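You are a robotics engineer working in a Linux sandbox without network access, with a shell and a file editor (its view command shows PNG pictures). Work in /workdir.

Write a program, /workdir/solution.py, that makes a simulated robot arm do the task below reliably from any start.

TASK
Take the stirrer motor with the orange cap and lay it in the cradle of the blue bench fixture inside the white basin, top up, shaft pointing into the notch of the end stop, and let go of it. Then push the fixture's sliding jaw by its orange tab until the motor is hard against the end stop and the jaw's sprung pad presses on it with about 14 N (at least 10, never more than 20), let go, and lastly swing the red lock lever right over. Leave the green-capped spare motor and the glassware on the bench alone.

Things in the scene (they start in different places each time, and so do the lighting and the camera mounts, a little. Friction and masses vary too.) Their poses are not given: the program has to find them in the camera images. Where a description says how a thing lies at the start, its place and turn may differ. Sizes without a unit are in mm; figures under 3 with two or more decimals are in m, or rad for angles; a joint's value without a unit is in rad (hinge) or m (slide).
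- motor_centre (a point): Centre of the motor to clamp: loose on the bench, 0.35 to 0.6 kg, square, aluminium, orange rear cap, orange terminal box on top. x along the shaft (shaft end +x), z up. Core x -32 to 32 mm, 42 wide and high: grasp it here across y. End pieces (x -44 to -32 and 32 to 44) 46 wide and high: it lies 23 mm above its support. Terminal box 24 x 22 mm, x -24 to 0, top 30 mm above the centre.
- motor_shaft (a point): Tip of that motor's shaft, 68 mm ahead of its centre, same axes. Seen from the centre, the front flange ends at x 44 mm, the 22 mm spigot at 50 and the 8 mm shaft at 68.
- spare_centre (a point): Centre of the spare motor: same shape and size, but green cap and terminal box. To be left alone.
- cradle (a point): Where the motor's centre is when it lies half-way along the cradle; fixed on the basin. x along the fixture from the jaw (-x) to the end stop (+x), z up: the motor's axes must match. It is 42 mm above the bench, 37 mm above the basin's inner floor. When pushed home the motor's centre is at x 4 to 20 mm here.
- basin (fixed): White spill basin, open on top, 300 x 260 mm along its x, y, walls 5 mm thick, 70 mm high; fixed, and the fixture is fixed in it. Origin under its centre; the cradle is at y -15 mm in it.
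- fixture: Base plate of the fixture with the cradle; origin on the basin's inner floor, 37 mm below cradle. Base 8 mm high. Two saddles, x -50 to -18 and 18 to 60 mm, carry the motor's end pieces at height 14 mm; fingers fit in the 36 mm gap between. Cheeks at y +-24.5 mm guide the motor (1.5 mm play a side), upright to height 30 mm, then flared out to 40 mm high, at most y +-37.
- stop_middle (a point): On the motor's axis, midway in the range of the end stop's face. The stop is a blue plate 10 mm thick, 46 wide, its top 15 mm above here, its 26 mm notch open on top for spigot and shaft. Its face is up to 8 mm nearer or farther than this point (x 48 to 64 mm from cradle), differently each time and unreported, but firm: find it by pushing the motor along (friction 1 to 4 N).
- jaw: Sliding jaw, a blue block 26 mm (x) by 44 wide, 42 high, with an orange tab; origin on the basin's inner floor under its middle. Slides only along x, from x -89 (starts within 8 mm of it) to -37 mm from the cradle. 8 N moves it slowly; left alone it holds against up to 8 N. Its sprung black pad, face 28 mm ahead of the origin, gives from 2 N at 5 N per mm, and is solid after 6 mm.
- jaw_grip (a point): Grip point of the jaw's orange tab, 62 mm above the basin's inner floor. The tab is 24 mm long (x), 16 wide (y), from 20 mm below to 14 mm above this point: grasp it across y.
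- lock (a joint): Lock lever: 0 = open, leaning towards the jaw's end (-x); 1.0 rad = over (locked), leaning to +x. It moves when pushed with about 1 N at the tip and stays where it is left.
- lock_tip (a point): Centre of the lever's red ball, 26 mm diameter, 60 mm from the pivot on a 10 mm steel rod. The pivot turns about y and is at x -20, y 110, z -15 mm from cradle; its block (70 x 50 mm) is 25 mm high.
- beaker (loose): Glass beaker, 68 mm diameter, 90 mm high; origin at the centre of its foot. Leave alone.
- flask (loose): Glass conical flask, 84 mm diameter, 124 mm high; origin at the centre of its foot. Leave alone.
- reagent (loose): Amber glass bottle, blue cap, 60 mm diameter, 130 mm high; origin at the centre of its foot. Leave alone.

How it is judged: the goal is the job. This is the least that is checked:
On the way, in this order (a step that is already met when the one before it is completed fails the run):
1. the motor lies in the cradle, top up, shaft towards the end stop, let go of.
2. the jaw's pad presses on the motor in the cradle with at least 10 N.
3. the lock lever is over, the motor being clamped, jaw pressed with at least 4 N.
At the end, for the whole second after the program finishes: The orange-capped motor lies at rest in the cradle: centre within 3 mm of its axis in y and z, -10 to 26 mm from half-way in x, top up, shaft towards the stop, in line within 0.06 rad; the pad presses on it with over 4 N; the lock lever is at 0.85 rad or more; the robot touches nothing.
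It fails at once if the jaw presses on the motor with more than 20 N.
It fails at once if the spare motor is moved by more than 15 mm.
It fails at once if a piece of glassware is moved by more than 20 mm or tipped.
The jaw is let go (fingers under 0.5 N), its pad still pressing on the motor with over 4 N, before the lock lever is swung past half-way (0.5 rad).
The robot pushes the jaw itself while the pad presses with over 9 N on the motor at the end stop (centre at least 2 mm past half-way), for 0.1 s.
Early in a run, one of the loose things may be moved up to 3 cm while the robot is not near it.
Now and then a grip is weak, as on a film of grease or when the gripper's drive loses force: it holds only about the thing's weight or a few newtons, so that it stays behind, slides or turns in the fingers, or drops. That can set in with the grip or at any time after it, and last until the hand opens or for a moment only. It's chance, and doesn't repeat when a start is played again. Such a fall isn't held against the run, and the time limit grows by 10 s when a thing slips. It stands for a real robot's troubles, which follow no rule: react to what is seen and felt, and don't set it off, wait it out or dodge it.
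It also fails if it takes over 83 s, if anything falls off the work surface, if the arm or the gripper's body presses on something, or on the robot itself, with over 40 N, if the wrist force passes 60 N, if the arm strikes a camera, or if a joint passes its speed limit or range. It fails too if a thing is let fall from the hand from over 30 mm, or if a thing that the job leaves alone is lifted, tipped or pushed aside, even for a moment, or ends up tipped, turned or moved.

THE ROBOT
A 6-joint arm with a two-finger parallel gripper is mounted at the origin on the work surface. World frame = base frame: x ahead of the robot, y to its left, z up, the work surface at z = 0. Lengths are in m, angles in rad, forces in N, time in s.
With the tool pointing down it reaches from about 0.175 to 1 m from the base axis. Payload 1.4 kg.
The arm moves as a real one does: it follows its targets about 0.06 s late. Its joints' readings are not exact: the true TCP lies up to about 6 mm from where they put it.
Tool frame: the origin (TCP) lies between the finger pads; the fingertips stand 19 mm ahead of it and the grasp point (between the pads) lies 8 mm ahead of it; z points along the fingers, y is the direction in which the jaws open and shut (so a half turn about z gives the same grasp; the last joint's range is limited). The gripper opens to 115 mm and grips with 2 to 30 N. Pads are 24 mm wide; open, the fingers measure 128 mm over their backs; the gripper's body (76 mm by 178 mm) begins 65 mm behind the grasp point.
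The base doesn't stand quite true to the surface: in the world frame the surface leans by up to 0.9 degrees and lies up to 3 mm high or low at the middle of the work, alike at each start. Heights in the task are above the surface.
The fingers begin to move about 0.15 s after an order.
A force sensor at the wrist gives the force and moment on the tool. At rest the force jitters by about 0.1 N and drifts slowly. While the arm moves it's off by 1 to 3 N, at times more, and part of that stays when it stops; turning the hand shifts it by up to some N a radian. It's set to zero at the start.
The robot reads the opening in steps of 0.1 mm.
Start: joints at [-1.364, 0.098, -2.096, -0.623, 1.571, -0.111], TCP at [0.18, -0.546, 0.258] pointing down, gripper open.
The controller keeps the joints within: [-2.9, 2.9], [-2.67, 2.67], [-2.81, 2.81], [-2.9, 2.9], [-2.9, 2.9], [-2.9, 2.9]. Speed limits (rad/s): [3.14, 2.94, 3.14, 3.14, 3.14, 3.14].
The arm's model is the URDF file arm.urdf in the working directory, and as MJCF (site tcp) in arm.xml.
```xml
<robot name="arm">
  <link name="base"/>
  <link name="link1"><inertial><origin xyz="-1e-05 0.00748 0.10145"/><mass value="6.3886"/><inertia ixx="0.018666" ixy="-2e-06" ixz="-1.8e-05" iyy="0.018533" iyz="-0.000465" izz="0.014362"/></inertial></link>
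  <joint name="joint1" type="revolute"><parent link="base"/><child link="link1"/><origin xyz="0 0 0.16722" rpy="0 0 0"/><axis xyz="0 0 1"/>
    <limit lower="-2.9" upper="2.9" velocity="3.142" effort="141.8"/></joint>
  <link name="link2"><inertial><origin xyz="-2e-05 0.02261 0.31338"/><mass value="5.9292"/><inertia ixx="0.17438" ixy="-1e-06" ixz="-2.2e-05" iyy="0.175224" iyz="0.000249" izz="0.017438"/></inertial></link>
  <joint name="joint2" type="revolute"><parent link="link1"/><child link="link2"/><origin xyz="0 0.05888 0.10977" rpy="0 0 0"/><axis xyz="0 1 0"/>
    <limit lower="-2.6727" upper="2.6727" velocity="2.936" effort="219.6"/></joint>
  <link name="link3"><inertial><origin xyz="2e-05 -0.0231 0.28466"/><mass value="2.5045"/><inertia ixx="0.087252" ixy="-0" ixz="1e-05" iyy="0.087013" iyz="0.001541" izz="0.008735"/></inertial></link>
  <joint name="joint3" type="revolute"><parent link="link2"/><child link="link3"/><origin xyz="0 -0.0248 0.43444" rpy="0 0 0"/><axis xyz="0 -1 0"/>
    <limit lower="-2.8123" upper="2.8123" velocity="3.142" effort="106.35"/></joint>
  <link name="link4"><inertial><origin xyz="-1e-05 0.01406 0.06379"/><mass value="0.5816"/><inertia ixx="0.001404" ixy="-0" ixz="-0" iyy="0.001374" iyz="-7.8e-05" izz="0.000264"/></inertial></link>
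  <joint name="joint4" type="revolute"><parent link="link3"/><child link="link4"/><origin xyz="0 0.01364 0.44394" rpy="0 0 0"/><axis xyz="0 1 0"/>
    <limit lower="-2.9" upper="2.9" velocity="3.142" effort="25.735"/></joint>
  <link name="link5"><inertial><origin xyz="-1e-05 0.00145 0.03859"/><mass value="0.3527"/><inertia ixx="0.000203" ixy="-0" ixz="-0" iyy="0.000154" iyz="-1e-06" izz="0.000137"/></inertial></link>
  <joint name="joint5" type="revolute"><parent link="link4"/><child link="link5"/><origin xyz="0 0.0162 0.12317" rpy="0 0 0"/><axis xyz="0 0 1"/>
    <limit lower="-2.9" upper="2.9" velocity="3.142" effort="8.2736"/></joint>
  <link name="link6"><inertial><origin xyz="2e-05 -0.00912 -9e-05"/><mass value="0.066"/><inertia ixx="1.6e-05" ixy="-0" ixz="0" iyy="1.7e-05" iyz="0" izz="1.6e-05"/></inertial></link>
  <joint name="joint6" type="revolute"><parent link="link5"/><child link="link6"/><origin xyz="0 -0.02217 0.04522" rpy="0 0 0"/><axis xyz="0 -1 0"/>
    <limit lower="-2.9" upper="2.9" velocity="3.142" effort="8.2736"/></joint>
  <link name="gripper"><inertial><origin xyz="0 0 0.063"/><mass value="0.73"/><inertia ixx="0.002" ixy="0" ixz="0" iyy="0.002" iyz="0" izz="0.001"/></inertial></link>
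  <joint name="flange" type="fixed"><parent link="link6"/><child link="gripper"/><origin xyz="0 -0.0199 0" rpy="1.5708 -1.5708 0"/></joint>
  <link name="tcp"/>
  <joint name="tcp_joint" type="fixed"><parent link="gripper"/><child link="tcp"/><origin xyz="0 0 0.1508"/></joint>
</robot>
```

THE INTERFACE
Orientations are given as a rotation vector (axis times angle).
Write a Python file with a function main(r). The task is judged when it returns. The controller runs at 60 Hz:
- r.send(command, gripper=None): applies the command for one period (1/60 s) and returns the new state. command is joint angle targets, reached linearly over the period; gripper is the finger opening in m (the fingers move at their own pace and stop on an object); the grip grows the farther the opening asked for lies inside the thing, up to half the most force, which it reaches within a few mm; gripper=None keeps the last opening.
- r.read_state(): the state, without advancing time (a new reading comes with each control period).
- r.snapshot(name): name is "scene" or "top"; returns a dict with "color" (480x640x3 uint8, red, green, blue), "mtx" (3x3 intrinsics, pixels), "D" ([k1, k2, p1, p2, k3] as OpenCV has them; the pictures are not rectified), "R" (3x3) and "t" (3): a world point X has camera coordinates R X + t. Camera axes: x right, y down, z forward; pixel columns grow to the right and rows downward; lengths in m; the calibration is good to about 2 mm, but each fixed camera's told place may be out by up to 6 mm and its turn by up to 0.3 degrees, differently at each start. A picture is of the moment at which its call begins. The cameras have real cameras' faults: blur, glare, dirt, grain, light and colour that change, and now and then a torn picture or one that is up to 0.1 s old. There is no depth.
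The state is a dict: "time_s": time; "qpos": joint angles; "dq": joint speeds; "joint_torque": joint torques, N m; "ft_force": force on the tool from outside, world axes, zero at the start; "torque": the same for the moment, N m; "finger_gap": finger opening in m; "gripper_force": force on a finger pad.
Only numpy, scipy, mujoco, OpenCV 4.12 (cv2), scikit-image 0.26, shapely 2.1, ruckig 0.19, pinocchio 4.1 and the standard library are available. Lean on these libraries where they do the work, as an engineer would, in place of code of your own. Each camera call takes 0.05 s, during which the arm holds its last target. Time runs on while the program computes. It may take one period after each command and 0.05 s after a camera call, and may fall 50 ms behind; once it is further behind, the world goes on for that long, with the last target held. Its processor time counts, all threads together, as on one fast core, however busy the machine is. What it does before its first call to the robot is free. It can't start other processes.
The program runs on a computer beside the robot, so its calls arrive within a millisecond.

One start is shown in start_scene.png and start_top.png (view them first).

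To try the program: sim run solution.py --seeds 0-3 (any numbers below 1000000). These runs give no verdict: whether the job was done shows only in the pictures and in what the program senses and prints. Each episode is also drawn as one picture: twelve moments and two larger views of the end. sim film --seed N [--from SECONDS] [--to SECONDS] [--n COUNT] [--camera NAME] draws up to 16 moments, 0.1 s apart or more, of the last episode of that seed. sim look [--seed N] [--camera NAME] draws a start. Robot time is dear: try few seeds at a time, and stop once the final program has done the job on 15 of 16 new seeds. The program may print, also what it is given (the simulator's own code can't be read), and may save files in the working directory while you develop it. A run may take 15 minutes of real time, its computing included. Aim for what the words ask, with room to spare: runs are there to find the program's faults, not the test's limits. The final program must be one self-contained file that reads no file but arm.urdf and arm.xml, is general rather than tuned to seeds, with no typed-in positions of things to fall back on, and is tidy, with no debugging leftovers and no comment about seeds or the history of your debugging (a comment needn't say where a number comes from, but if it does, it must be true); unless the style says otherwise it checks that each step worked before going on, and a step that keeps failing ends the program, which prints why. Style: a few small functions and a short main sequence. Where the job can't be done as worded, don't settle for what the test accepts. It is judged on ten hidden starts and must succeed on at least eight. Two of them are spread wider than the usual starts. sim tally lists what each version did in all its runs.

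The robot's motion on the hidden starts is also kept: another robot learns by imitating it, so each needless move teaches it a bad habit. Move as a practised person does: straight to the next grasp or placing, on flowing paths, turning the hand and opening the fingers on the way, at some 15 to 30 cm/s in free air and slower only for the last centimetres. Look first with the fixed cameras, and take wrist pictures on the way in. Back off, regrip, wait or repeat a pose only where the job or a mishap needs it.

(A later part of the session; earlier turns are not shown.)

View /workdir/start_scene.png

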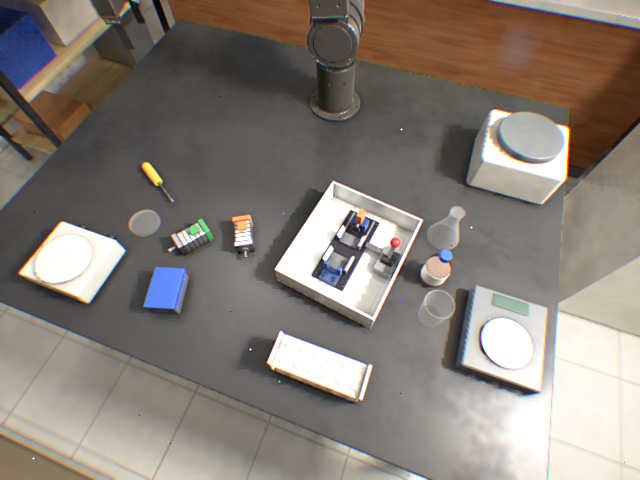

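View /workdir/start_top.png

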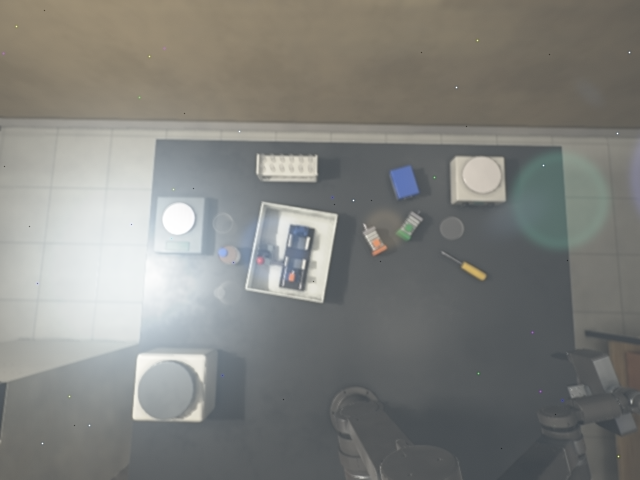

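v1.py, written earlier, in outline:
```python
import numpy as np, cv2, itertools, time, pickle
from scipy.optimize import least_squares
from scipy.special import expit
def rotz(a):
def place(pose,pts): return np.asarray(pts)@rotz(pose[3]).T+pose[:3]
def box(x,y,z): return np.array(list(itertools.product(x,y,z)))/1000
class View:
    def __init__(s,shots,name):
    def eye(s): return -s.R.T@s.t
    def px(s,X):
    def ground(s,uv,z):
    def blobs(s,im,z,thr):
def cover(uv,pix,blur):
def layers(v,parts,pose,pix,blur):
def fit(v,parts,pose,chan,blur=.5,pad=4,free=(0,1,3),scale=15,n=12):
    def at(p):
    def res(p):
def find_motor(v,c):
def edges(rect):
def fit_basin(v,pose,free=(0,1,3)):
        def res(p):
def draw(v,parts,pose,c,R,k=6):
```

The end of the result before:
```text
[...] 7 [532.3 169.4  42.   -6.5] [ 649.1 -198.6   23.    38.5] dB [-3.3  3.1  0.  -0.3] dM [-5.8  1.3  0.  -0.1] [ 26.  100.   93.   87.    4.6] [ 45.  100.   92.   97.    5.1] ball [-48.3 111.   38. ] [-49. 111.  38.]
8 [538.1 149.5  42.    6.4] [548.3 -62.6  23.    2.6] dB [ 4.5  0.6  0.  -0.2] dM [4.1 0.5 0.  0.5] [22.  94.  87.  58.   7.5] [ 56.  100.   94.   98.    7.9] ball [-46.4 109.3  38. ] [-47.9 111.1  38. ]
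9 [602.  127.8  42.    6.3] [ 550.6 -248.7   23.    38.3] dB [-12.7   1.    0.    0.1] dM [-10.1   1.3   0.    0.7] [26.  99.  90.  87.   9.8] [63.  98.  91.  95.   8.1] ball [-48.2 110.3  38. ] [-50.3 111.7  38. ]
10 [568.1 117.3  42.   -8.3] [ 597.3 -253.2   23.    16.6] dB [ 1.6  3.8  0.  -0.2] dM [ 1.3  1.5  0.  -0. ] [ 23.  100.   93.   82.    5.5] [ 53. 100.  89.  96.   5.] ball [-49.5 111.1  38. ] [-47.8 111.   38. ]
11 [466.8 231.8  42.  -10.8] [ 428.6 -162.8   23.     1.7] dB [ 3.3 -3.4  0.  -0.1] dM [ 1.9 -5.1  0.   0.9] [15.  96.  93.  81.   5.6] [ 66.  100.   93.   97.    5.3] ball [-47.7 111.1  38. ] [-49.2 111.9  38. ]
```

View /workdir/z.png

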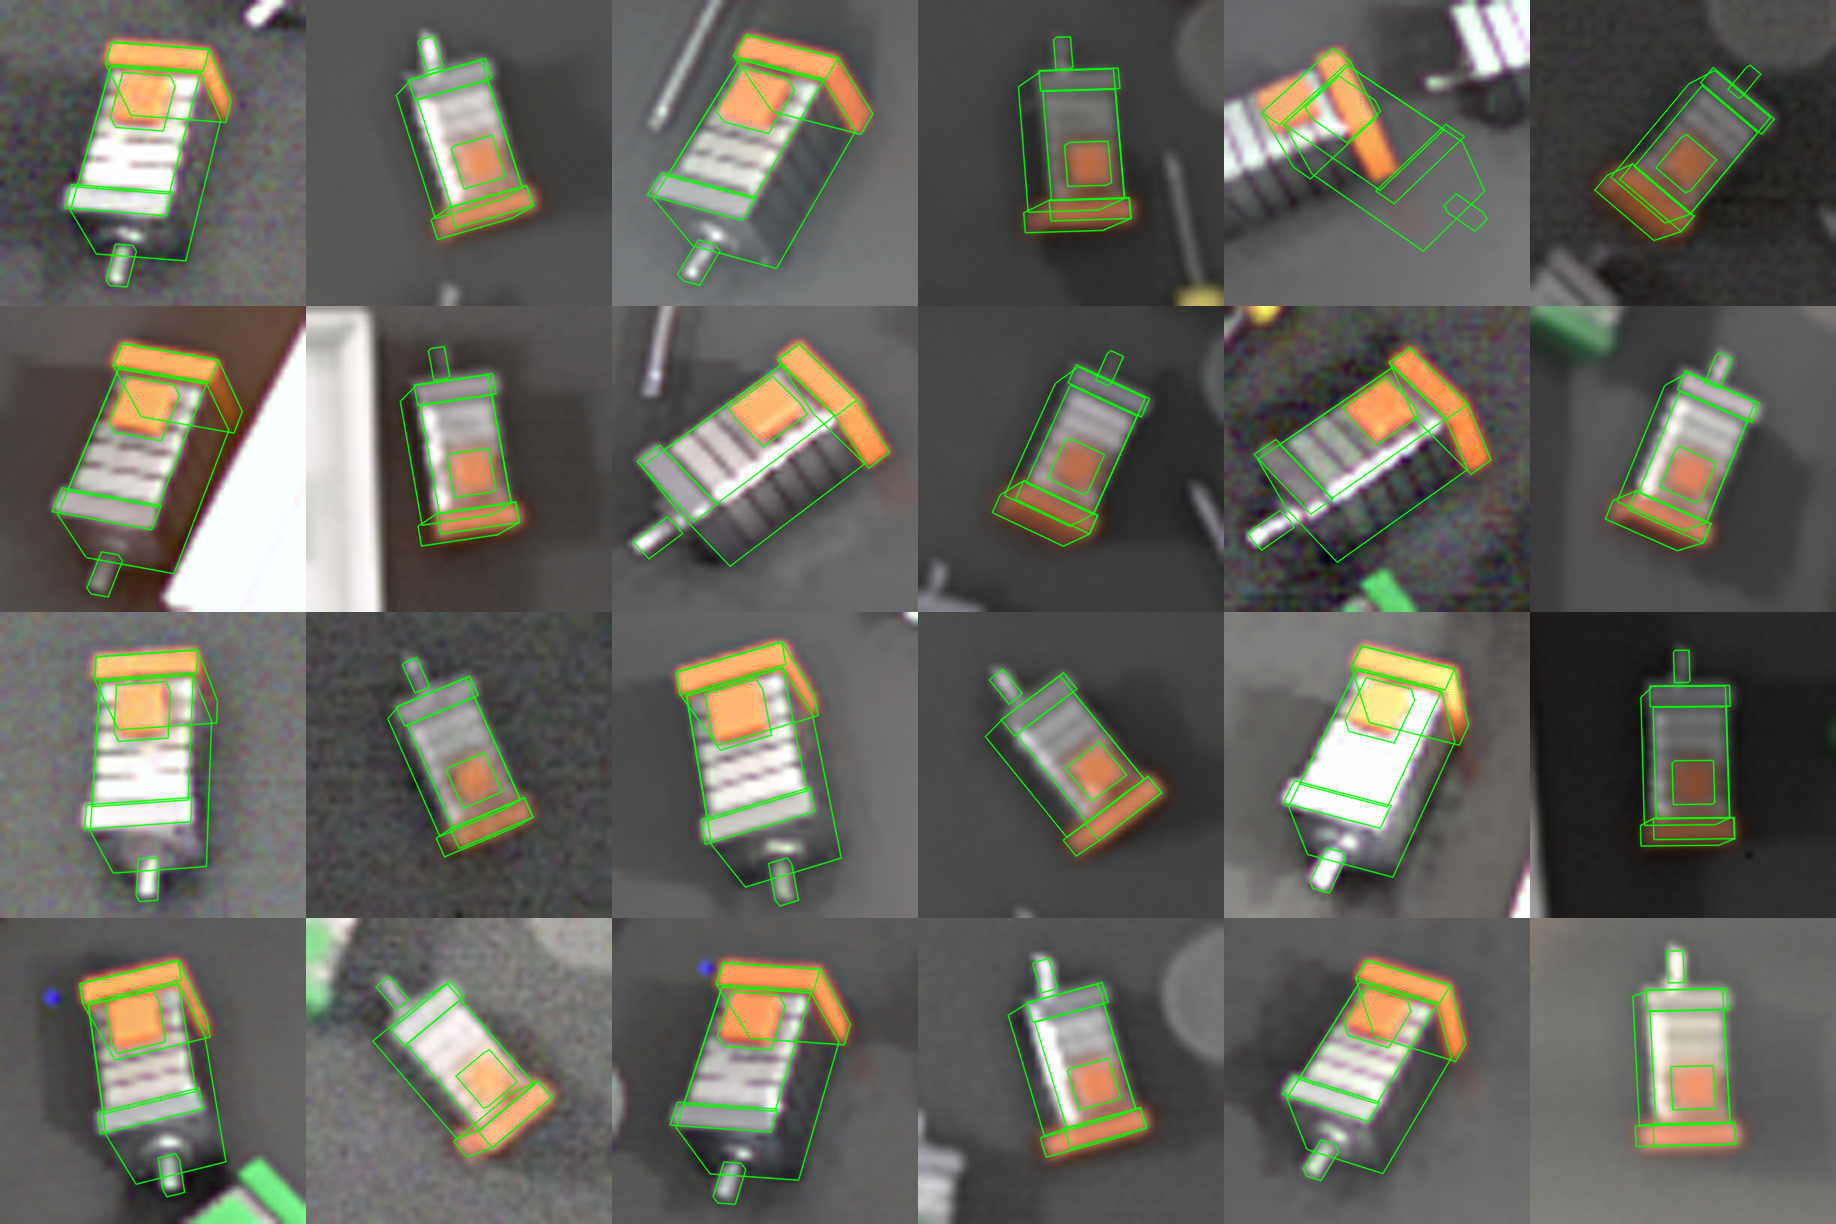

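```bash
cd /workdir; sed '/^if __name__/,$d' v1.py > ex1.py; cat >> ex1.py <<'E'
import mujoco
from scipy.spatial.transform import Rotation
class Arm:
    def __init__(s,r):
        s.r=r; s.m=mujoco.MjModel.from_xml_path('arm.xml'); s.d=mujoco.MjData(s.m); s.st=r.read_state(); s.q=np.array(s.st['qpos']); s.pose=s.fk(s.q); s.log=[]; s.pics=[]; s.tag='';s.g=.115
    def fk(s,q):
        s.d.qpos[:]=q; mujoco.mj_kinematics(s.m,s.d); R=s.d.site_xmat[0].reshape(3,3); return np.r_[s.d.site_xpos[0],np.arctan2(R[1,0],R[0,0])]
    def step(s,pose,g=None):
        goal=rotz(pose[3])@np.diag([1,-1,-1]); J=np.zeros((6,6))
        for _ in range(2):
            s.fk(s.q); mujoco.mj_comPos(s.m,s.d); mujoco.mj_jacSite(s.m,s.d,J[:3],J[3:],0)
            e=np.r_[pose[:3]-s.d.site_xpos[0],cv2.Rodrigues(goal@s.d.site_xmat[0].reshape(3,3).T)[0].ravel()]
            s.q=s.q+np.linalg.solve(J,e)
        if g is not None: s.g=g
        s.pose=np.array(pose); s.st=st=s.r.send(s.q,s.g)
        s.log.append((s.tag,np.r_[st['time_s'],s.pose,s.fk(st['qpos']),st['ft_force'],st['torque'],st['finger_gap'],st['gripper_force']]))
    def move(s,legs,g=None,stop=None,T=.35):
        P=[s.pose]
        for p,v in legs:
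            n=max(1,int(60*max(np.linalg.norm(p[:3]-P[-1][:3])/v,abs(p[3]-P[-1][3])/1.2))); P+=list(np.linspace(P[-1],p,n+1)[1:])
        n=int(T*60); w=np.hanning(n+2)[1:-1]; P=np.pad(P,((n-1,n-1),(0,0)),'edge'); P=np.array([np.convolve(c,w/w.sum(),'valid') for c in P.T]).T
        for p in P:
            s.step(p,g)
            if stop and stop(): return True
    def wait(s,t,g=None):
        for _ in range(int(t*60)): s.step(s.pose,g)
    def pic(s,tag):
        s.wait(.2); s.pics.append((tag,s.fk(s.st['qpos']),s.st,{n:[s.r.snapshot(n) for _ in range(2)] for n in('scene','top')})); s.tag=tag
def main(r):
    d={n:[r.snapshot(n) for _ in range(3)] for n in('scene','top')}
    o=survey(d); B=(o['scene'][1]+o['top'][1])/2; M=(o['scene'][2]+o['top'][2])/2
    a=Arm(r); at=lambda P,x,y,z:np.r_[place(P,np.array([x,y,z])/1000),P[3]]
    F=lambda:rotz(-B[3])@a.st['ft_force']
    try:
        a.tag='go'; a.move([(at(M,0,0,110),.28)],.075); a.pic('hover')
        a.move([(at(M,0,0,8),.12)]); a.pic('down'); a.wait(.9,0.03); a.pic('grasped')
        a.move([(at(M,0,0,125),.15)]); a.pic('lifted')
        a.move([(at(B,0,0,105),.25),(at(B,-1,0,45),.15)]); a.pic('above')
        f0=F(); hit=a.move([(at(B,-1,0,0),.02)],stop=lambda:np.abs(F()-f0).max()>12); a.pic('placed'); print(hit,rotz(-B[3])@(a.pose-B)[:3],F()-f0)
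        if (a.pose-B)[2]>.016: return
        a.wait(.7,.062); a.tag='leave'; a.move([(at(B,0,0,75),.15),(at(B,-89,0,75),.2)]); a.pic('overtab')
        a.move([(at(B,-87,0,35),.1)],.04); a.wait(.8,0); a.pic('tab')
        f0=F(); a.move([(at(B,-30,0,35),.012)],stop=lambda:(F()-f0)[0]<-20); a.pic('pushed'); a.wait(.7,.04)
        p=a.pose+[0,0,.06,0]; a.tag='tolever'; a.move([(p,.15),(at(B,-90,110,95),.2),(at(B,-90,110,48),.15)]); a.wait(.5,.008); a.pic('lever')
        f0=F(); a.move([(at(B,0,110,48),.04)],stop=lambda:(F()-f0)[0]<-8); a.pic('over'); a.move([(a.pose+[-.01,0,.08,0],.15)]); a.pic('end')
    finally:
        f='data/ex_%d.pkl'%round(B[0]*1e3); print(f); pickle.dump(dict(d=d,B=B,M=M,log=a.log,pics=a.pics),open(f,'wb'))
E
sim run ex1.py --seeds 7,9 || sim run ex1.py --seeds 7
```

```text
seed 7: ran (13.75 s, 0.22 s of it while the program computed)
  peaks (forces smoothed over 0.04 s; joint_speed as a share of its limit): {'wrist_N': 16.84, 'joint_speed': 0.3}
  printed:
    True [-1.00000000e-03  4.94940951e-17  1.74626866e-02] [-4.1139424  -9.16852777 14.3712279 ]
    data/ex_534.pkl
seed 9: stopped at 23.79 s: the force at the wrist passed 60 N (23.79 s, 0.15 s of it while the program computed)
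  peaks (forces smoothed over 0.04 s; joint_speed as a share of its limit): {'wrist_N': 65.16, 'joint_speed': 0.25}
  printed:
    True [-1.00000000e-03 -1.59181636e-18  1.30970149e-02] [  0.58369944 -12.70623922   9.72729879]
    data/ex_608.pkl
seed 7 drawn, picture: /workdir/pics/film_14_7.png
seed 9 drawn, picture: /workdir/pics/film_14_9.png
2 run
```

```bash
cd /workdir; cat > show.py <<'E'
import sys,pickle,numpy as np,cv2
from v1 import *
np.set_printoptions(precision=2,suppress=True,linewidth=200)
e=pickle.load(open(sys.argv[1],'rb'));B=e['B']
ims=[]
for tag,p,st,sh in e['pics']:
    v=View(sh['scene'],'scene'); im=draw(v,[box((-1,1),(-1,1),(-1,1)),box((-12,12),(-60,60),(-19,-19))],p,p[:3]+[0,0,.04],55,4); cv2.putText(im,tag,(5,20),0,.7,(0,255,255),2); ims.append(im)
while len(ims)%4: ims.append(ims[0]*0)
cv2.imwrite('z.png',np.vstack([np.hstack(ims[k:k+4]) for k in range(0,len(ims),4)]))
for i,(t,l) in enumerate(e['log']):
    if i%int(sys.argv[2])==0: R=rotz(-B[3]);print(t,'%.2f'%l[0],(R@(l[1:4]-B[:3])*1e3).round(1),(R@(l[5:8]-l[1:4])*1e3).round(1),R@l[9:12],R@l[12:15]*10,'%.1f %.1f'%(l[15]*1e3,l[16]))
E
python show.py data/ex_608.pkl 8
```

View /workdir/z.png

View /workdir/pics/film_14_9.png

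```text
go 0.47 [-499.4 -622.8  215.1] [-0.  0. -0.] [-0.16 -0.11  0.11] [-0.   -0.02  0.03] 115.0 0.0
go 0.60 [-496.3 -620.8  214.1] [-2.7 -2.1  1.1] [-0.76 -0.02  0.49] [-0.2   0.37 -0.04] 115.0 0.0
go 0.73 [-476.1 -608.2  207.9] [-11.4  -8.3   3.8] [-1.52 -0.5   0.23] [-0.45  0.63 -0.06] 100.4 0.0
go 0.87 [-445.8 -589.2  198.7] [-12.9  -8.1   3.4] [1.2  1.01 0.32] [-0.12  0.01 -0.03] 80.1 0.0
go 1.00 [-415.1 -570.   189.3] [-12.   -6.9   3. ] [ 0.52  0.43 -1.28] [-0.06 -0.02  0.05] 75.3 0.0
go 1.13 [-384.5 -550.9  179.9] [-11.8  -7.2   4.3] [ 0.84  0.96 -0.25] [-0.07 -0.06  0.  ] 75.0 0.0
go 1.27 [-353.8 -531.7  170.6] [-11.7  -7.3   4.6] [-0.12  0.98 -0.96] [-0.18 -0.15 -0.08] 75.0 0.0
go 1.40 [-323.2 -512.5  161.2] [-11.7  -7.3   4.5] [ 0.23  2.01 -0.45] [-0.14 -0.08 -0.08] 75.0 0.0
go 1.53 [-292.5 -493.3  151.9] [-11.7  -7.3   4.5] [-0.09  1.95 -0.55] [-0.13 -0.12 -0.18] 75.0 0.0
go 1.67 [-261.9 -474.2  142.5] [-12.   -6.8   3.9] [-1.31  1.5  -0.06] [-0.13 -0.16 -0.22] 75.0 0.0
go 1.80 [-231.3 -455.   133.1] [-12.2  -6.6   3.6] [-0.66  1.51  0.28] [-0.11 -0.22 -0.22] 75.0 0.0
go 1.93 [-200.6 -435.8  123.8] [-12.1  -6.7   3.6] [-0.66  1.96 -0.76] [-0.11 -0.14 -0.32] 75.0 0.0
go 2.07 [-170.  -416.6  114.4] [-12.1  -6.7   3.6] [-0.38  3.76 -0.46] [-0.08 -0.23 -0.36] 75.0 0.0
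go 2.20 [-139.3 -397.5  105. ] [-12.1  -6.7   3.6] [-0.98  4.25  0.24] [-0.13 -0.24 -0.44] 75.0 0.0
go 2.33 [-109.9 -379.    96.1] [-11.1  -6.1   3.1] [-1.67  3.04 -0.28] [ 0.03 -0.41 -0.47] 75.0 0.0
go 2.47 [ -94.6 -369.5   91.4] [-2.6 -1.  -0.1] [-1.3   4.15 -0.33] [ 0.31 -1.18 -0.45] 75.0 0.0
go 2.60 [ -93.3 -368.7   91. ] [ 0.7  1.2 -1.6] [-2.19  3.51 -0.39] [-0.04 -0.61 -0.53] 75.0 0.0
go 2.73 [ -93.3 -368.7   91. ] [-0.3  0.3  0.1] [-2.14  3.68  0.14] [-0.1  -0.19 -0.65] 75.0 0.0
hover 3.07 [ -93.3 -368.7   90.6] [-0.4 -0.2  1.1] [-2.16  3.39 -0.25] [-0.15 -0.29 -0.54] 75.0 0.0
hover 3.20 [ -93.3 -368.7   83.9] [ 0.4 -0.9  7. ] [-1.82  3.41  0.59] [-0.08 -0.24 -0.51] 75.0 0.0
hover 3.33 [ -93.3 -368.7   69. ] [ 0.7 -1.1  9.2] [-1.57  2.89  1.54] [-0.08 -0.29 -0.63] 75.0 0.0
hover 3.47 [ -93.3 -368.7   53. ] [-0.8  0.1  4.6] [-3.07  3.21 -1.28] [-0.03 -0.24 -0.58] 75.0 0.0
hover 3.60 [ -93.3 -368.7   37. ] [-0.9  0.1  4.1] [-2.38  3.47  0.37] [-0.1  -0.32 -0.6 ] 75.0 0.0
hover 3.73 [ -93.3 -368.7   21. ] [-0.9  0.1  4.9] [-2.62  2.47 -0.62] [ 0.01 -0.2  -0.52] 75.0 0.0
hover 3.87 [ -93.3 -368.7    5. ] [-0.6  0.   5.3] [-2.38  2.91  0.67] [-0.07 -0.25 -0.61] 75.0 0.0
hover 4.00 [ -93.3 -368.7   -7.7] [-0.4  0.1  2.8] [-1.81  3.68 -0.45] [-0.1  -0.21 -0.57] 75.0 0.0
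hover 4.13 [ -93.3 -368.7  -11. ] [-1.   0.7 -2.6] [-2.26  3.28 -0.86] [-0.04 -0.31 -0.53] 75.0 0.0
hover 4.27 [ -93.3 -368.7  -11. ] [-0.3  0.2 -0.8] [-2.14  3.3  -0.13] [-0.11 -0.29 -0.66] 75.0 0.0
down 4.60 [ -93.3 -368.7  -11. ] [ 0.4 -0.2  1. ] [-2.54  3.63 -0.26] [-0.07 -0.39 -0.54] 75.0 0.0
down 4.73 [ -93.3 -368.7  -11. ] [ 0.4 -0.3  1. ] [-2.58  3.4  -0.08] [-0.13 -0.26 -0.61] 74.3 0.0
down 4.87 [ -93.3 -368.7  -11. ] [ 0.4 -0.4  1. ] [-2.3   2.23 -0.28] [-1.57 -0.05 -0.61] 57.8 0.1
down 5.00 [ -93.3 -368.7  -11. ] [ 0.5 -0.3  1. ] [-2.09  3.44 -0.68] [-0.47 -0.73 -0.46] 42.7 14.6
down 5.13 [ -93.3 -368.7  -11. ] [ 0.5 -0.3  1. ] [-2.34  3.63 -0.65] [-0.65 -0.98 -0.58] 42.7 14.6
down 5.27 [ -93.3 -368.7  -11. ] [ 0.5 -0.3  1. ] [-2.38  3.56  0.46] [-1.01 -0.78 -0.64] 42.0 15.0
down 5.40 [ -93.3 -368.7  -11. ] [ 0.5 -0.3  1. ] [-2.36  3.41  0.43] [-1.08 -0.68 -0.59] 42.0 15.0
down 5.53 [ -93.3 -368.7  -11. ] [ 0.5 -0.3  1. ] [-2.44  3.34  0.59] [-1.12 -0.66 -0.55] 42.0 15.0
down 5.67 [ -93.3 -368.7  -11. ] [ 0.5 -0.3  1. ] [-2.34  3.5   0.69] [-1.04 -0.73 -0.6 ] 42.0 15.0
grasped 6.00 [ -93.3 -368.7   -9.7] [ 0.5 -0.3 -0.3] [-2.07  3.16 -1.35] [-1.13 -1.19 -0.64] 42.0 15.0
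grasped 6.13 [ -93.3 -368.7    2.2] [-0.8  0.6 -8.5] [-1.99  3.58 -4.97] [-0.38 -0.15 -0.47] 42.0 15.0
grasped 6.27 [ -93.3 -368.7   22.1] [-1.   0.8 -9.8] [-2.34  3.2  -4.6 ] [-1.15  1.09 -0.51] 42.0 15.8
grasped 6.40 [ -93.3 -368.7   42.4] [ 0.1 -0.  -6.5] [-2.71  3.41 -4.11] [-0.69  0.09 -0.62] 42.0 15.8
grasped 6.53 [ -93.3 -368.7   62.8] [-0.1  0.2 -6.5] [-1.54  4.44 -4.38] [-0.58  0.11 -0.52] 42.0 15.8
grasped 6.67 [ -93.3 -368.7   83.1] [-0.9  0.7 -7.3] [-2.71  4.64 -3.83] [-0.47  0.27 -0.56] 42.0 15.8
grasped 6.80 [ -93.3 -368.7  100.5] [-0.7  0.6 -4.6] [-2.4   3.37 -3.96] [-0.52  0.25 -0.57] 42.0 15.8
grasped 6.93 [ -93.3 -368.7  105.9] [ 0.6 -0.3  3.1] [-1.93  3.13 -2.35] [-0.59  0.   -0.57] 42.0 15.8
grasped 7.07 [ -93.3 -368.7  106. ] [ 0.2 -0.1  1.4] [-2.    3.74 -4.01] [-0.48  0.21 -0.58] 42.0 15.8
lifted 7.40 [ -93.3 -368.7  106. ] [-0.2  0.3 -1.2] [-2.28  3.4  -3.93] [-0.55  0.16 -0.58] 42.0 15.8
lifted 7.53 [ -92.5 -365.4  106. ] [-1.  -2.6 -1.3] [-2.54  2.55 -3.82] [-1.24  0.37 -0.58] 42.0 15.8
lifted 7.67 [ -87.1 -344.   105.9] [ -3.3 -12.2  -1.7] [-3.02  1.4  -3.36] [-2.08  0.42 -0.62] 42.0 15.8
lifted 7.80 [ -79.  -312.   105.8] [ -4.1 -13.3  -1.9] [-1.61  3.52 -4.75] [-0.54  0.2  -0.42] 42.0 15.8
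lifted 7.93 [ -70.8 -279.6  105.8] [ -4.  -12.   -1.6] [-1.73  3.6  -4.  ] [-0.45  0.14 -0.43] 42.0 15.8
lifted 8.07 [ -62.6 -247.1  105.7] [ -3.8 -12.   -1.4] [-0.69  3.26 -3.42] [-0.38  0.19 -0.43] 42.0 15.8
lifted 8.20 [ -54.4 -214.7  105.6] [ -3.8 -12.   -1.5] [-0.63  2.07 -4.43] [-0.45  0.16 -0.41] 42.0 15.8
lifted 8.33 [ -46.2 -182.3  105.5] [ -3.9 -12.   -1.4] [-1.11  2.83 -3.82] [-0.45  0.14 -0.35] 42.0 15.8
lifted 8.47 [ -38.  -149.9  105.4] [ -4.3 -11.9  -0.9] [-1.73  3.13 -3.62] [-0.3   0.34 -0.4 ] 42.0 15.8
lifted 8.60 [ -29.7 -117.5  105.3] [ -4.  -12.   -0.5] [-2.17  3.23 -3.57] [-0.37  0.28 -0.24] 42.0 15.8
lifted 8.73 [-21.5 -85.1 105.2] [ -4.1 -12.1  -0.6] [-1.93  3.35 -3.57] [-0.41  0.31 -0.34] 42.0 15.8
lifted 8.87 [-13.3 -52.7 105.1] [ -4.1 -12.1  -0.6] [-0.47  2.36 -4.53] [-0.32  0.2  -0.31] 42.0 15.8
lifted 9.00 [ -5.3 -21.  104.6] [ -3.9 -11.5  -0.2] [-1.21  3.28 -3.85] [-0.16  0.34 -0.26] 42.0 15.8
lifted 9.13 [-0.7 -2.1 96.2] [-1.  -3.2  5.8] [-1.69  3.87 -3.04] [ 1.39  0.02 -0.2 ] 42.0 15.8
lifted 9.27 [-0.5  0.  77.5] [1.4 1.8 9.9] [-1.12  2.75 -2.97] [-0.14 -0.17 -0.29] 42.0 15.8
lifted 9.40 [-0.8  0.  57.9] [-0.7  1.   6.3] [-1.24  3.26 -4.4 ] [-0.32  0.44 -0.33] 42.0 15.8
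lifted 9.53 [-1.  -0.  46.3] [-1.6  0.1 -0.3] [-1.59 -0.74 -2.6 ] [-6.56  0.24 -1.63] 42.0 15.0
lifted 9.67 [-1. -0. 45.] [-1.4 -0.5 -3.1] [-1.6   0.33 -3.18] [-4.98  1.19 -1.47] 42.0 15.0
lifted 9.80 [-1. -0. 45.] [-0.4 -0.2 -0.1] [-1.57  1.44 -2.89] [-2.54  1.29 -0.82] 42.0 15.0
above 10.13 [-1. -0. 45.] [ 0.1 -0.2  1. ] [-2.2   1.62 -3.06] [-2.59  2.45 -0.81] 42.0 15.0
above 10.27 [-1.  -0.  44.1] [ 0.3 -0.2  2. ] [-3.14  1.65 -2.67] [-2.69  4.05 -0.78] 42.0 15.0
above 10.40 [-1.  -0.  41.6] [ 0.6 -0.3  3. ] [-3.77  0.82 -1.07] [-4.17  4.82 -0.94] 42.0 15.0
above 10.53 [-1. -0. 39.] [ 0.5 -0.4  1.9] [-3.11 -0.39 -1.18] [-6.53  2.99 -1.59] 42.0 15.0
above 10.67 [-1.  -0.  36.3] [ 0.2 -0.5  1.1] [-2.49 -1.23 -1.9 ] [-7.66  2.15 -2.03] 42.0 15.0
above 10.80 [-1.  -0.  33.6] [ 0.3 -0.5  1.1] [-1.72 -0.86 -1.83] [-7.28  0.86 -1.92] 42.0 15.0
above 10.93 [-1.  -0.  30.9] [ 1.2 -1.   2.2] [-2.67 -6.09  3.64] [-16.05   2.31  -1.27] 42.0 15.0
above 11.07 [-1.  -0.  28.2] [ 2.1 -1.2  3.2] [-2.14 -7.2   4.88] [-18.75   1.16  -1.  ] 42.0 15.0
above 11.20 [-1.  -0.  25.5] [ 2.6 -1.3  3.6] [-0.92 -7.81  5.11] [-18.47   0.06  -0.92] 42.0 15.0
above 11.33 [-1.  -0.  22.8] [ 2.7 -1.3  3.7] [-0.89 -7.15  5.22] [-17.49  -0.2   -1.03] 42.0 15.0
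above 11.47 [-1.  -0.  20.1] [ 2.7 -1.2  3.7] [-0.86 -7.25  5.62] [-17.27  -0.26  -0.87] 42.0 15.0
above 11.60 [-1.  -0.  17.5] [ 2.7 -1.2  3.7] [-1.44 -7.6   5.29] [-17.16  -0.2   -0.89] 42.0 15.0
above 11.73 [-1.  -0.  14.8] [ 2.7 -1.3  3.6] [-0.83 -7.62  4.74] [-17.74  -0.28  -0.77] 42.0 15.0
above 11.87 [-1.  -0.  13.1] [ 3.3 -2.3  3.3] [ -2.3  -12.18   9.92] [-24.58   1.76  -0.81] 42.0 15.0
above 12.00 [-1.  -0.  13.1] [ 3.4 -2.6  2.9] [ -1.22 -11.47   6.99] [-23.57   0.07  -0.95] 42.0 15.0
placed 12.33 [-1.  -0.  13.1] [ 3.4 -2.6  2.9] [ -0.86 -11.3    7.13] [-23.63   0.05  -0.91] 42.0 15.0
placed 12.47 [-1.  -0.  13.1] [ 2.4 -0.3  1.9] [-1.31  3.59 -0.24] [ 0.28 -0.04 -0.26] 51.8 0.0
placed 12.60 [-1.  -0.  13.1] [1.2 0.5 0.8] [-0.1   1.57 -1.27] [-1.76 -1.14 -0.14] 61.4 0.7
placed 12.73 [-1.  -0.  13.1] [0.6 0.7 0.4] [-0.87  2.57 -0.15] [-0.12 -0.13 -0.25] 62.0 0.0
placed 12.87 [-1.  -0.  13.1] [0.3 0.8 0.2] [-0.92  2.72 -0.09] [-0.08 -0.24 -0.25] 62.0 0.0
leave 13.00 [-1.   0.  13.3] [ 0.1  0.7 -0.1] [-1.05  2.72  0.  ] [-0.09 -0.24 -0.27] 62.0 0.0
leave 13.13 [-0.9 -0.  20.3] [-1.   0.7 -6.6] [-1.41  2.73 -0.46] [-0.15 -0.24 -0.33] 62.0 0.0
leave 13.27 [-0.6  0.  38.9] [ -2.    0.7 -11.6] [-1.15  2.45 -0.41] [-0.19 -0.29 -0.31] 62.0 0.0
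leave 13.40 [-0.6  0.  59.3] [-0.5  0.6 -7.6] [-1.43  2.71 -0.27] [-0.13 -0.33 -0.33] 62.0 0.0
leave 13.53 [-9.6  0.  72.9] [ 7.6  0.7 -0.6] [-0.19  3.67  0.66] [-0.2  -0.79 -0.25] 62.0 0.0
leave 13.67 [-34.2   0.   75. ] [14.2  0.7  4.2] [-0.13  2.73  0.45] [-0.17 -0.58 -0.37] 62.0 0.0
leave 13.80 [-61.6   0.   75. ] [10.1  0.9  0.8] [-0.78  3.29 -0.48] [-0.02 -0.03 -0.28] 62.0 0.0
leave 13.93 [-83.4   0.   75. ] [5.3 1.  0.4] [-1.58  2.31 -0.46] [-0.15  0.17 -0.26] 62.0 0.0
leave 14.07 [-89.   0.  75.] [-1.8  1.   1. ] [-1.89  2.94 -0.12] [-0.07  0.33 -0.33] 62.0 0.0
leave 14.20 [-89.   0.  75.] [0.9 0.5 1.6] [-0.94  2.86 -0.02] [-0.17 -0.33 -0.35] 62.0 0.0
overtab 14.53 [-89.   0.  75.] [1.6 0.  0.6] [-0.87  2.82 -0.26] [-0.07 -0.24 -0.28] 62.0 0.0
overtab 14.67 [-88.9   0.   73. ] [ 1.7 -0.   2.5] [-0.83  2.67 -0.12] [-0.12 -0.16 -0.3 ] 61.4 0.0
overtab 14.80 [-88.4   0.   63.3] [ 1.9 -0.   7.3] [-0.93  2.76  0.45] [-0.13 -0.25 -0.31] 45.1 0.0
overtab 14.93 [-87.8  -0.   50. ] [ 0.3 -0.   5.3] [-0.46  2.89  0.07] [-0.07 -0.19 -0.23] 40.3 0.0
overtab 15.07 [-87.2   0.   38.6] [-1.2 -0.   1.3] [-0.86  3.95 -0.92] [-0.18 -0.28 -0.36] 40.1 0.0
overtab 15.20 [-87.    0.   35.1] [-2.  -0.  -3.2] [-1.28  3.04 -0.53] [-0.07 -0.19 -0.23] 39.9 0.0
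overtab 15.33 [-87.  -0.  35.] [-0.6 -0.  -1.3] [-1.33  2.81 -0.42] [-0.19 -0.23 -0.33] 39.9 0.0
overtab 15.47 [-87.  -0.  35.] [ 0.3 -0.   0.6] [-1.13  2.69 -0.2 ] [-0.06 -0.29 -0.23] 34.6 0.0
overtab 15.60 [-87.  -0.  35.] [ 0.4 -5.9  0.6] [  2.03 -27.72  -8.1 ] [-53.69  -6.03   0.13] 16.3 15.1
overtab 15.73 [-87.  -0.  35.] [ 0.4 -6.2  0.6] [ -4.46 -18.31  -0.65] [-39.76   6.19   0.6 ] 16.0 15.0
overtab 15.87 [-87.  -0.  35.] [ 0.4 -6.2  0.6] [ -4.45 -18.37  -0.57] [-39.68   6.07   0.59] 16.0 15.0
overtab 16.00 [-87.  -0.  35.] [ 0.4 -6.2  0.6] [ -4.52 -18.36  -0.4 ] [-39.76   6.25   0.6 ] 16.0 15.0
overtab 16.13 [-87.  -0.  35.] [ 0.4 -6.2  0.6] [ -4.4  -18.3   -0.67] [-39.74   6.05   0.59] 16.0 15.0
tab 16.47 [-87.  -0.  35.] [ 0.4 -6.2  0.6] [ -4.42 -18.37  -0.57] [-39.71   6.11   0.65] 16.0 15.0
tab 16.60 [-86.8  -0.   35. ] [ 0.3 -6.2  0.6] [ -4.4  -18.21  -0.49] [-39.75   6.04   0.66] 16.0 15.0
tab 16.73 [-85.8  -0.   35. ] [-0.8 -6.2  0.6] [ -6.81 -18.27   1.8 ] [-39.86   9.79   0.52] 16.0 15.0
tab 16.87 [-84.2   0.   35. ] [-1.7 -6.2  0.6] [ -9.53 -18.37   3.33] [-39.58  14.53   0.41] 16.0 15.0
tab 17.00 [-82.6  -0.   35. ] [-1.6 -6.2  0.6] [-10.04 -18.4    3.34] [-39.33  14.74   0.59] 16.0 15.0
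tab 17.13 [-81.  -0.  35.] [-1.6 -6.2  0.6] [ -9.57 -18.29   3.81] [-39.19  14.64   0.54] 16.0 15.0
tab 17.27 [-79.4   0.   35. ] [-1.5 -6.2  0.6] [ -9.95 -17.81   3.51] [-39.06  14.67   0.48] 16.0 15.0
tab 17.40 [-77.8   0.   35. ] [-1.5 -6.2  0.6] [ -9.62 -17.76   3.83] [-38.77  14.64   0.52] 16.0 15.0
tab 17.53 [-76.2   0.   35. ] [-1.5 -6.2  0.6] [ -9.67 -17.89   3.74] [-38.59  14.77   0.52] 16.0 15.0
tab 17.67 [-74.6  -0.   35. ] [-1.5 -6.2  0.7] [ -9.95 -17.62   4.01] [-38.32  14.74   0.49] 16.0 15.0
tab 17.80 [-73.   0.  35.] [-1.5 -6.2  0.7] [ -9.86 -17.28   3.87] [-38.2   14.79   0.52] 16.0 15.0
tab 17.93 [-71.4   0.   35. ] [-1.5 -6.2  0.7] [ -9.78 -17.22   4.07] [-38.    14.75   0.49] 16.0 15.0
tab 18.07 [-69.8   0.   35. ] [-1.5 -6.3  0.7] [ -9.51 -17.48   3.73] [-37.84  14.73   0.43] 16.0 15.0
tab 18.20 [-68.2   0.   35. ] [-1.5 -6.3  0.7] [ -9.91 -16.88   3.87] [-37.62  14.83   0.51] 16.0 15.0
tab 18.33 [-66.6   0.   35. ] [-1.5 -6.3  0.7] [ -9.9  -16.91   4.19] [-37.35  14.78   0.47] 16.0 15.0
tab 18.47 [-65.   0.  35.] [-1.5 -6.3  0.7] [ -9.93 -16.79   4.22] [-37.21  14.81   0.48] 16.0 15.0
tab 18.60 [-63.4   0.   35. ] [-1.5 -6.3  0.7] [-10.36 -16.47   4.8 ] [-37.04  16.18   0.51] 16.0 15.0
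tab 18.73 [-61.8  -0.   35. ] [-1.5 -6.3  0.7] [-10.32 -16.65   4.86] [-36.86  16.25   0.46] 16.0 15.0
tab 18.87 [-60.2   0.   35. ] [-1.5 -6.3  0.7] [-10.53 -16.01   4.99] [-36.63  16.34   0.53] 16.0 15.0
tab 19.00 [-58.6   0.   35. ] [-1.5 -6.3  0.7] [-11.88 -16.08   5.99] [-36.4   18.62   0.29] 16.0 15.0
tab 19.13 [-57.   0.  35.] [-1.9 -6.3  0.7] [-17.76 -16.11  12.33] [-36.23  28.62   0.02] 16.0 15.0
tab 19.27 [-55.4  -0.   35. ] [-2.5 -6.3  0.6] [-20.18 -15.89  14.05] [-36.18  34.01  -0.38] 16.0 15.0
tab 19.40 [-53.8   0.   35. ] [-2.9 -6.3  0.2] [-20.85 -16.03  13.48] [-35.99  35.12  -0.16] 16.0 15.0
tab 19.53 [-52.2   0.   35. ] [-3.3 -6.3 -0.1] [-21.28 -15.89  12.62] [-35.97  35.97   0.1 ] 16.0 15.0
tab 19.67 [-50.6   0.   35. ] [-3.7 -6.3 -0.5] [-21.75 -15.91  12.08] [-35.89  36.62   0.31] 16.0 15.0
tab 19.80 [-49.  -0.  35.] [-4.  -6.3 -0.8] [-21.96 -15.74  11.42] [-35.77  37.25   0.21] 16.0 15.0
tab 19.93 [-47.4   0.   35. ] [-4.4 -6.3 -1.1] [-22.27 -15.98  10.41] [-35.67  38.     0.15] 16.0 15.0
tab 20.07 [-45.8   0.   35. ] [-4.7 -6.3 -1.4] [-22.69 -15.77   9.7 ] [-35.53  38.67   0.13] 16.0 15.0
tab 20.20 [-44.2   0.   35. ] [-5.  -6.3 -1.7] [-22.9  -15.72   9.3 ] [-35.38  39.2    0.21] 16.0 15.0
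tab 20.33 [-42.6  -0.   35. ] [-5.3 -6.4 -2. ] [-23.15 -15.48   8.37] [-35.31  39.56   0.26] 16.0 15.0
tab 20.47 [-41.   0.  35.] [-5.6 -6.4 -2.2] [-23.32 -15.75   8.06] [-35.11  39.85   0.2 ] 16.0 15.0
tab 20.60 [-39.4  -0.   35. ] [-5.9 -6.4 -2.5] [-23.65 -15.63   6.98] [-34.97  40.04   0.21] 16.0 15.0
tab 20.73 [-37.8   0.   35. ] [-6.1 -6.4 -2.8] [-23.46 -15.83   6.09] [-34.88  40.07   0.3 ] 16.0 15.0
tab 20.87 [-36.2  -0.   35. ] [-6.3 -6.4 -3. ] [-23.45 -15.53   5.65] [-34.65  40.03   0.27] 16.0 15.0
tab 21.00 [-34.6   0.   35. ] [-6.6 -6.4 -3.2] [-23.58 -15.71   4.42] [-34.57  39.9    0.37] 16.0 15.0
tab 21.13 [-33.2  -0.   35. ] [-6.7 -6.4 -3.5] [-31.68 -15.71  12.27] [-34.72  54.12   1.06] 15.9 19.7
tab 21.27 [-33.2  -0.   35. ] [-6.6 -6.4 -3.5] [-37.54 -15.74  19.82] [-35.03  64.43   1.22] 15.9 23.4
pushed 21.60 [-33.2  -0.   35. ] [-6.6 -6.4 -3.5] [-37.57 -15.77  19.67] [-35.    64.4    1.21] 15.9 23.4
pushed 21.73 [-33.2  -0.   35. ] [-6.5 -4.3 -3.6] [-24.45  -1.64   4.51] [-9.58 41.21  0.07] 21.2 11.7
pushed 21.87 [-33.2  -0.   35. ] [-6.4  1.5 -3.4] [-25.72  15.82   8.32] [21.7  43.64 -4.26] 37.4 12.4
pushed 22.00 [-33.2  -0.   35. ] [-6.5  2.6 -3.4] [-23.82  13.71   6.45] [18.2  40.41 -4.34] 39.7 11.5
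pushed 22.13 [-33.2  -0.   35. ] [-6.5  2.7 -3.4] [-23.52  13.78   6.29] [18.37 40.21 -4.34] 39.8 11.4
tolever 22.27 [-33.2  -0.   35. ] [-6.5  2.7 -3.4] [-23.74  13.78   6.32] [18.29 40.22 -4.31] 39.8 11.4
tolever 22.40 [-33.2  -0.   39.2] [-6.5  2.5 -7.4] [-15.04  11.17  -2.84] [15.2  24.7  -2.74] 39.9 6.8
tolever 22.53 [-33.2  -0.   55.9] [ -6.2   0.9 -14.9] [-8.07  3.91 -6.64] [ 2.57 13.38 -1.88] 39.9 3.4
tolever 22.67 [-33.3   0.1  76.6] [ -1.5   0.1 -10.1] [-1.09  2.82 -1.19] [-0.25 -0.49 -0.27] 39.9 0.0
tolever 22.80 [-36.5   6.5  91.9] [ 3.8 -5.1 -1.7] [-1.5   2.08  0.36] [-0.67 -0.41 -0.29] 39.9 0.0
tolever 22.93 [-47.   26.8  95. ] [  7.5 -10.4   4. ] [-1.36  3.47 -0.44] [-0.47 -0.6  -0.26] 39.9 0.0
tolever 23.07 [-59.3  50.5  95. ] [ 3.6 -9.2 -1. ] [-0.95  1.51  0.59] [-0.13 -0.09 -0.22] 39.9 0.0
tolever 23.20 [-71.6  74.3  95. ] [ 2.9 -8.7 -2.1] [-2.07  1.77 -0.72] [-0.1  -0.33 -0.36] 39.9 0.0
tolever 23.33 [-83.4  97.2  94.2] [ 2.9 -7.8 -0.8] [-1.15  2.53 -0.56] [-0.03 -0.18 -0.33] 39.9 0.0
tolever 23.47 [-89.5 109.1  83.7] [ 0.7 -1.2  7.1] [-1.47  3.42  0.47] [ 0.45  0.11 -0.28] 39.9 0.0
tolever 23.60 [-90.  110.   63.9] [ 0.3  1.7 10.7] [-1.33  3.07  0.59] [-0.13 -0.22 -0.3 ] 39.9 0.0
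tolever 23.73 [-90.  110.   50.1] [-1.5  0.9  1.7] [-1.21  3.09 -0.92] [-0.08 -0.25 -0.3 ] 39.9 0.0
```

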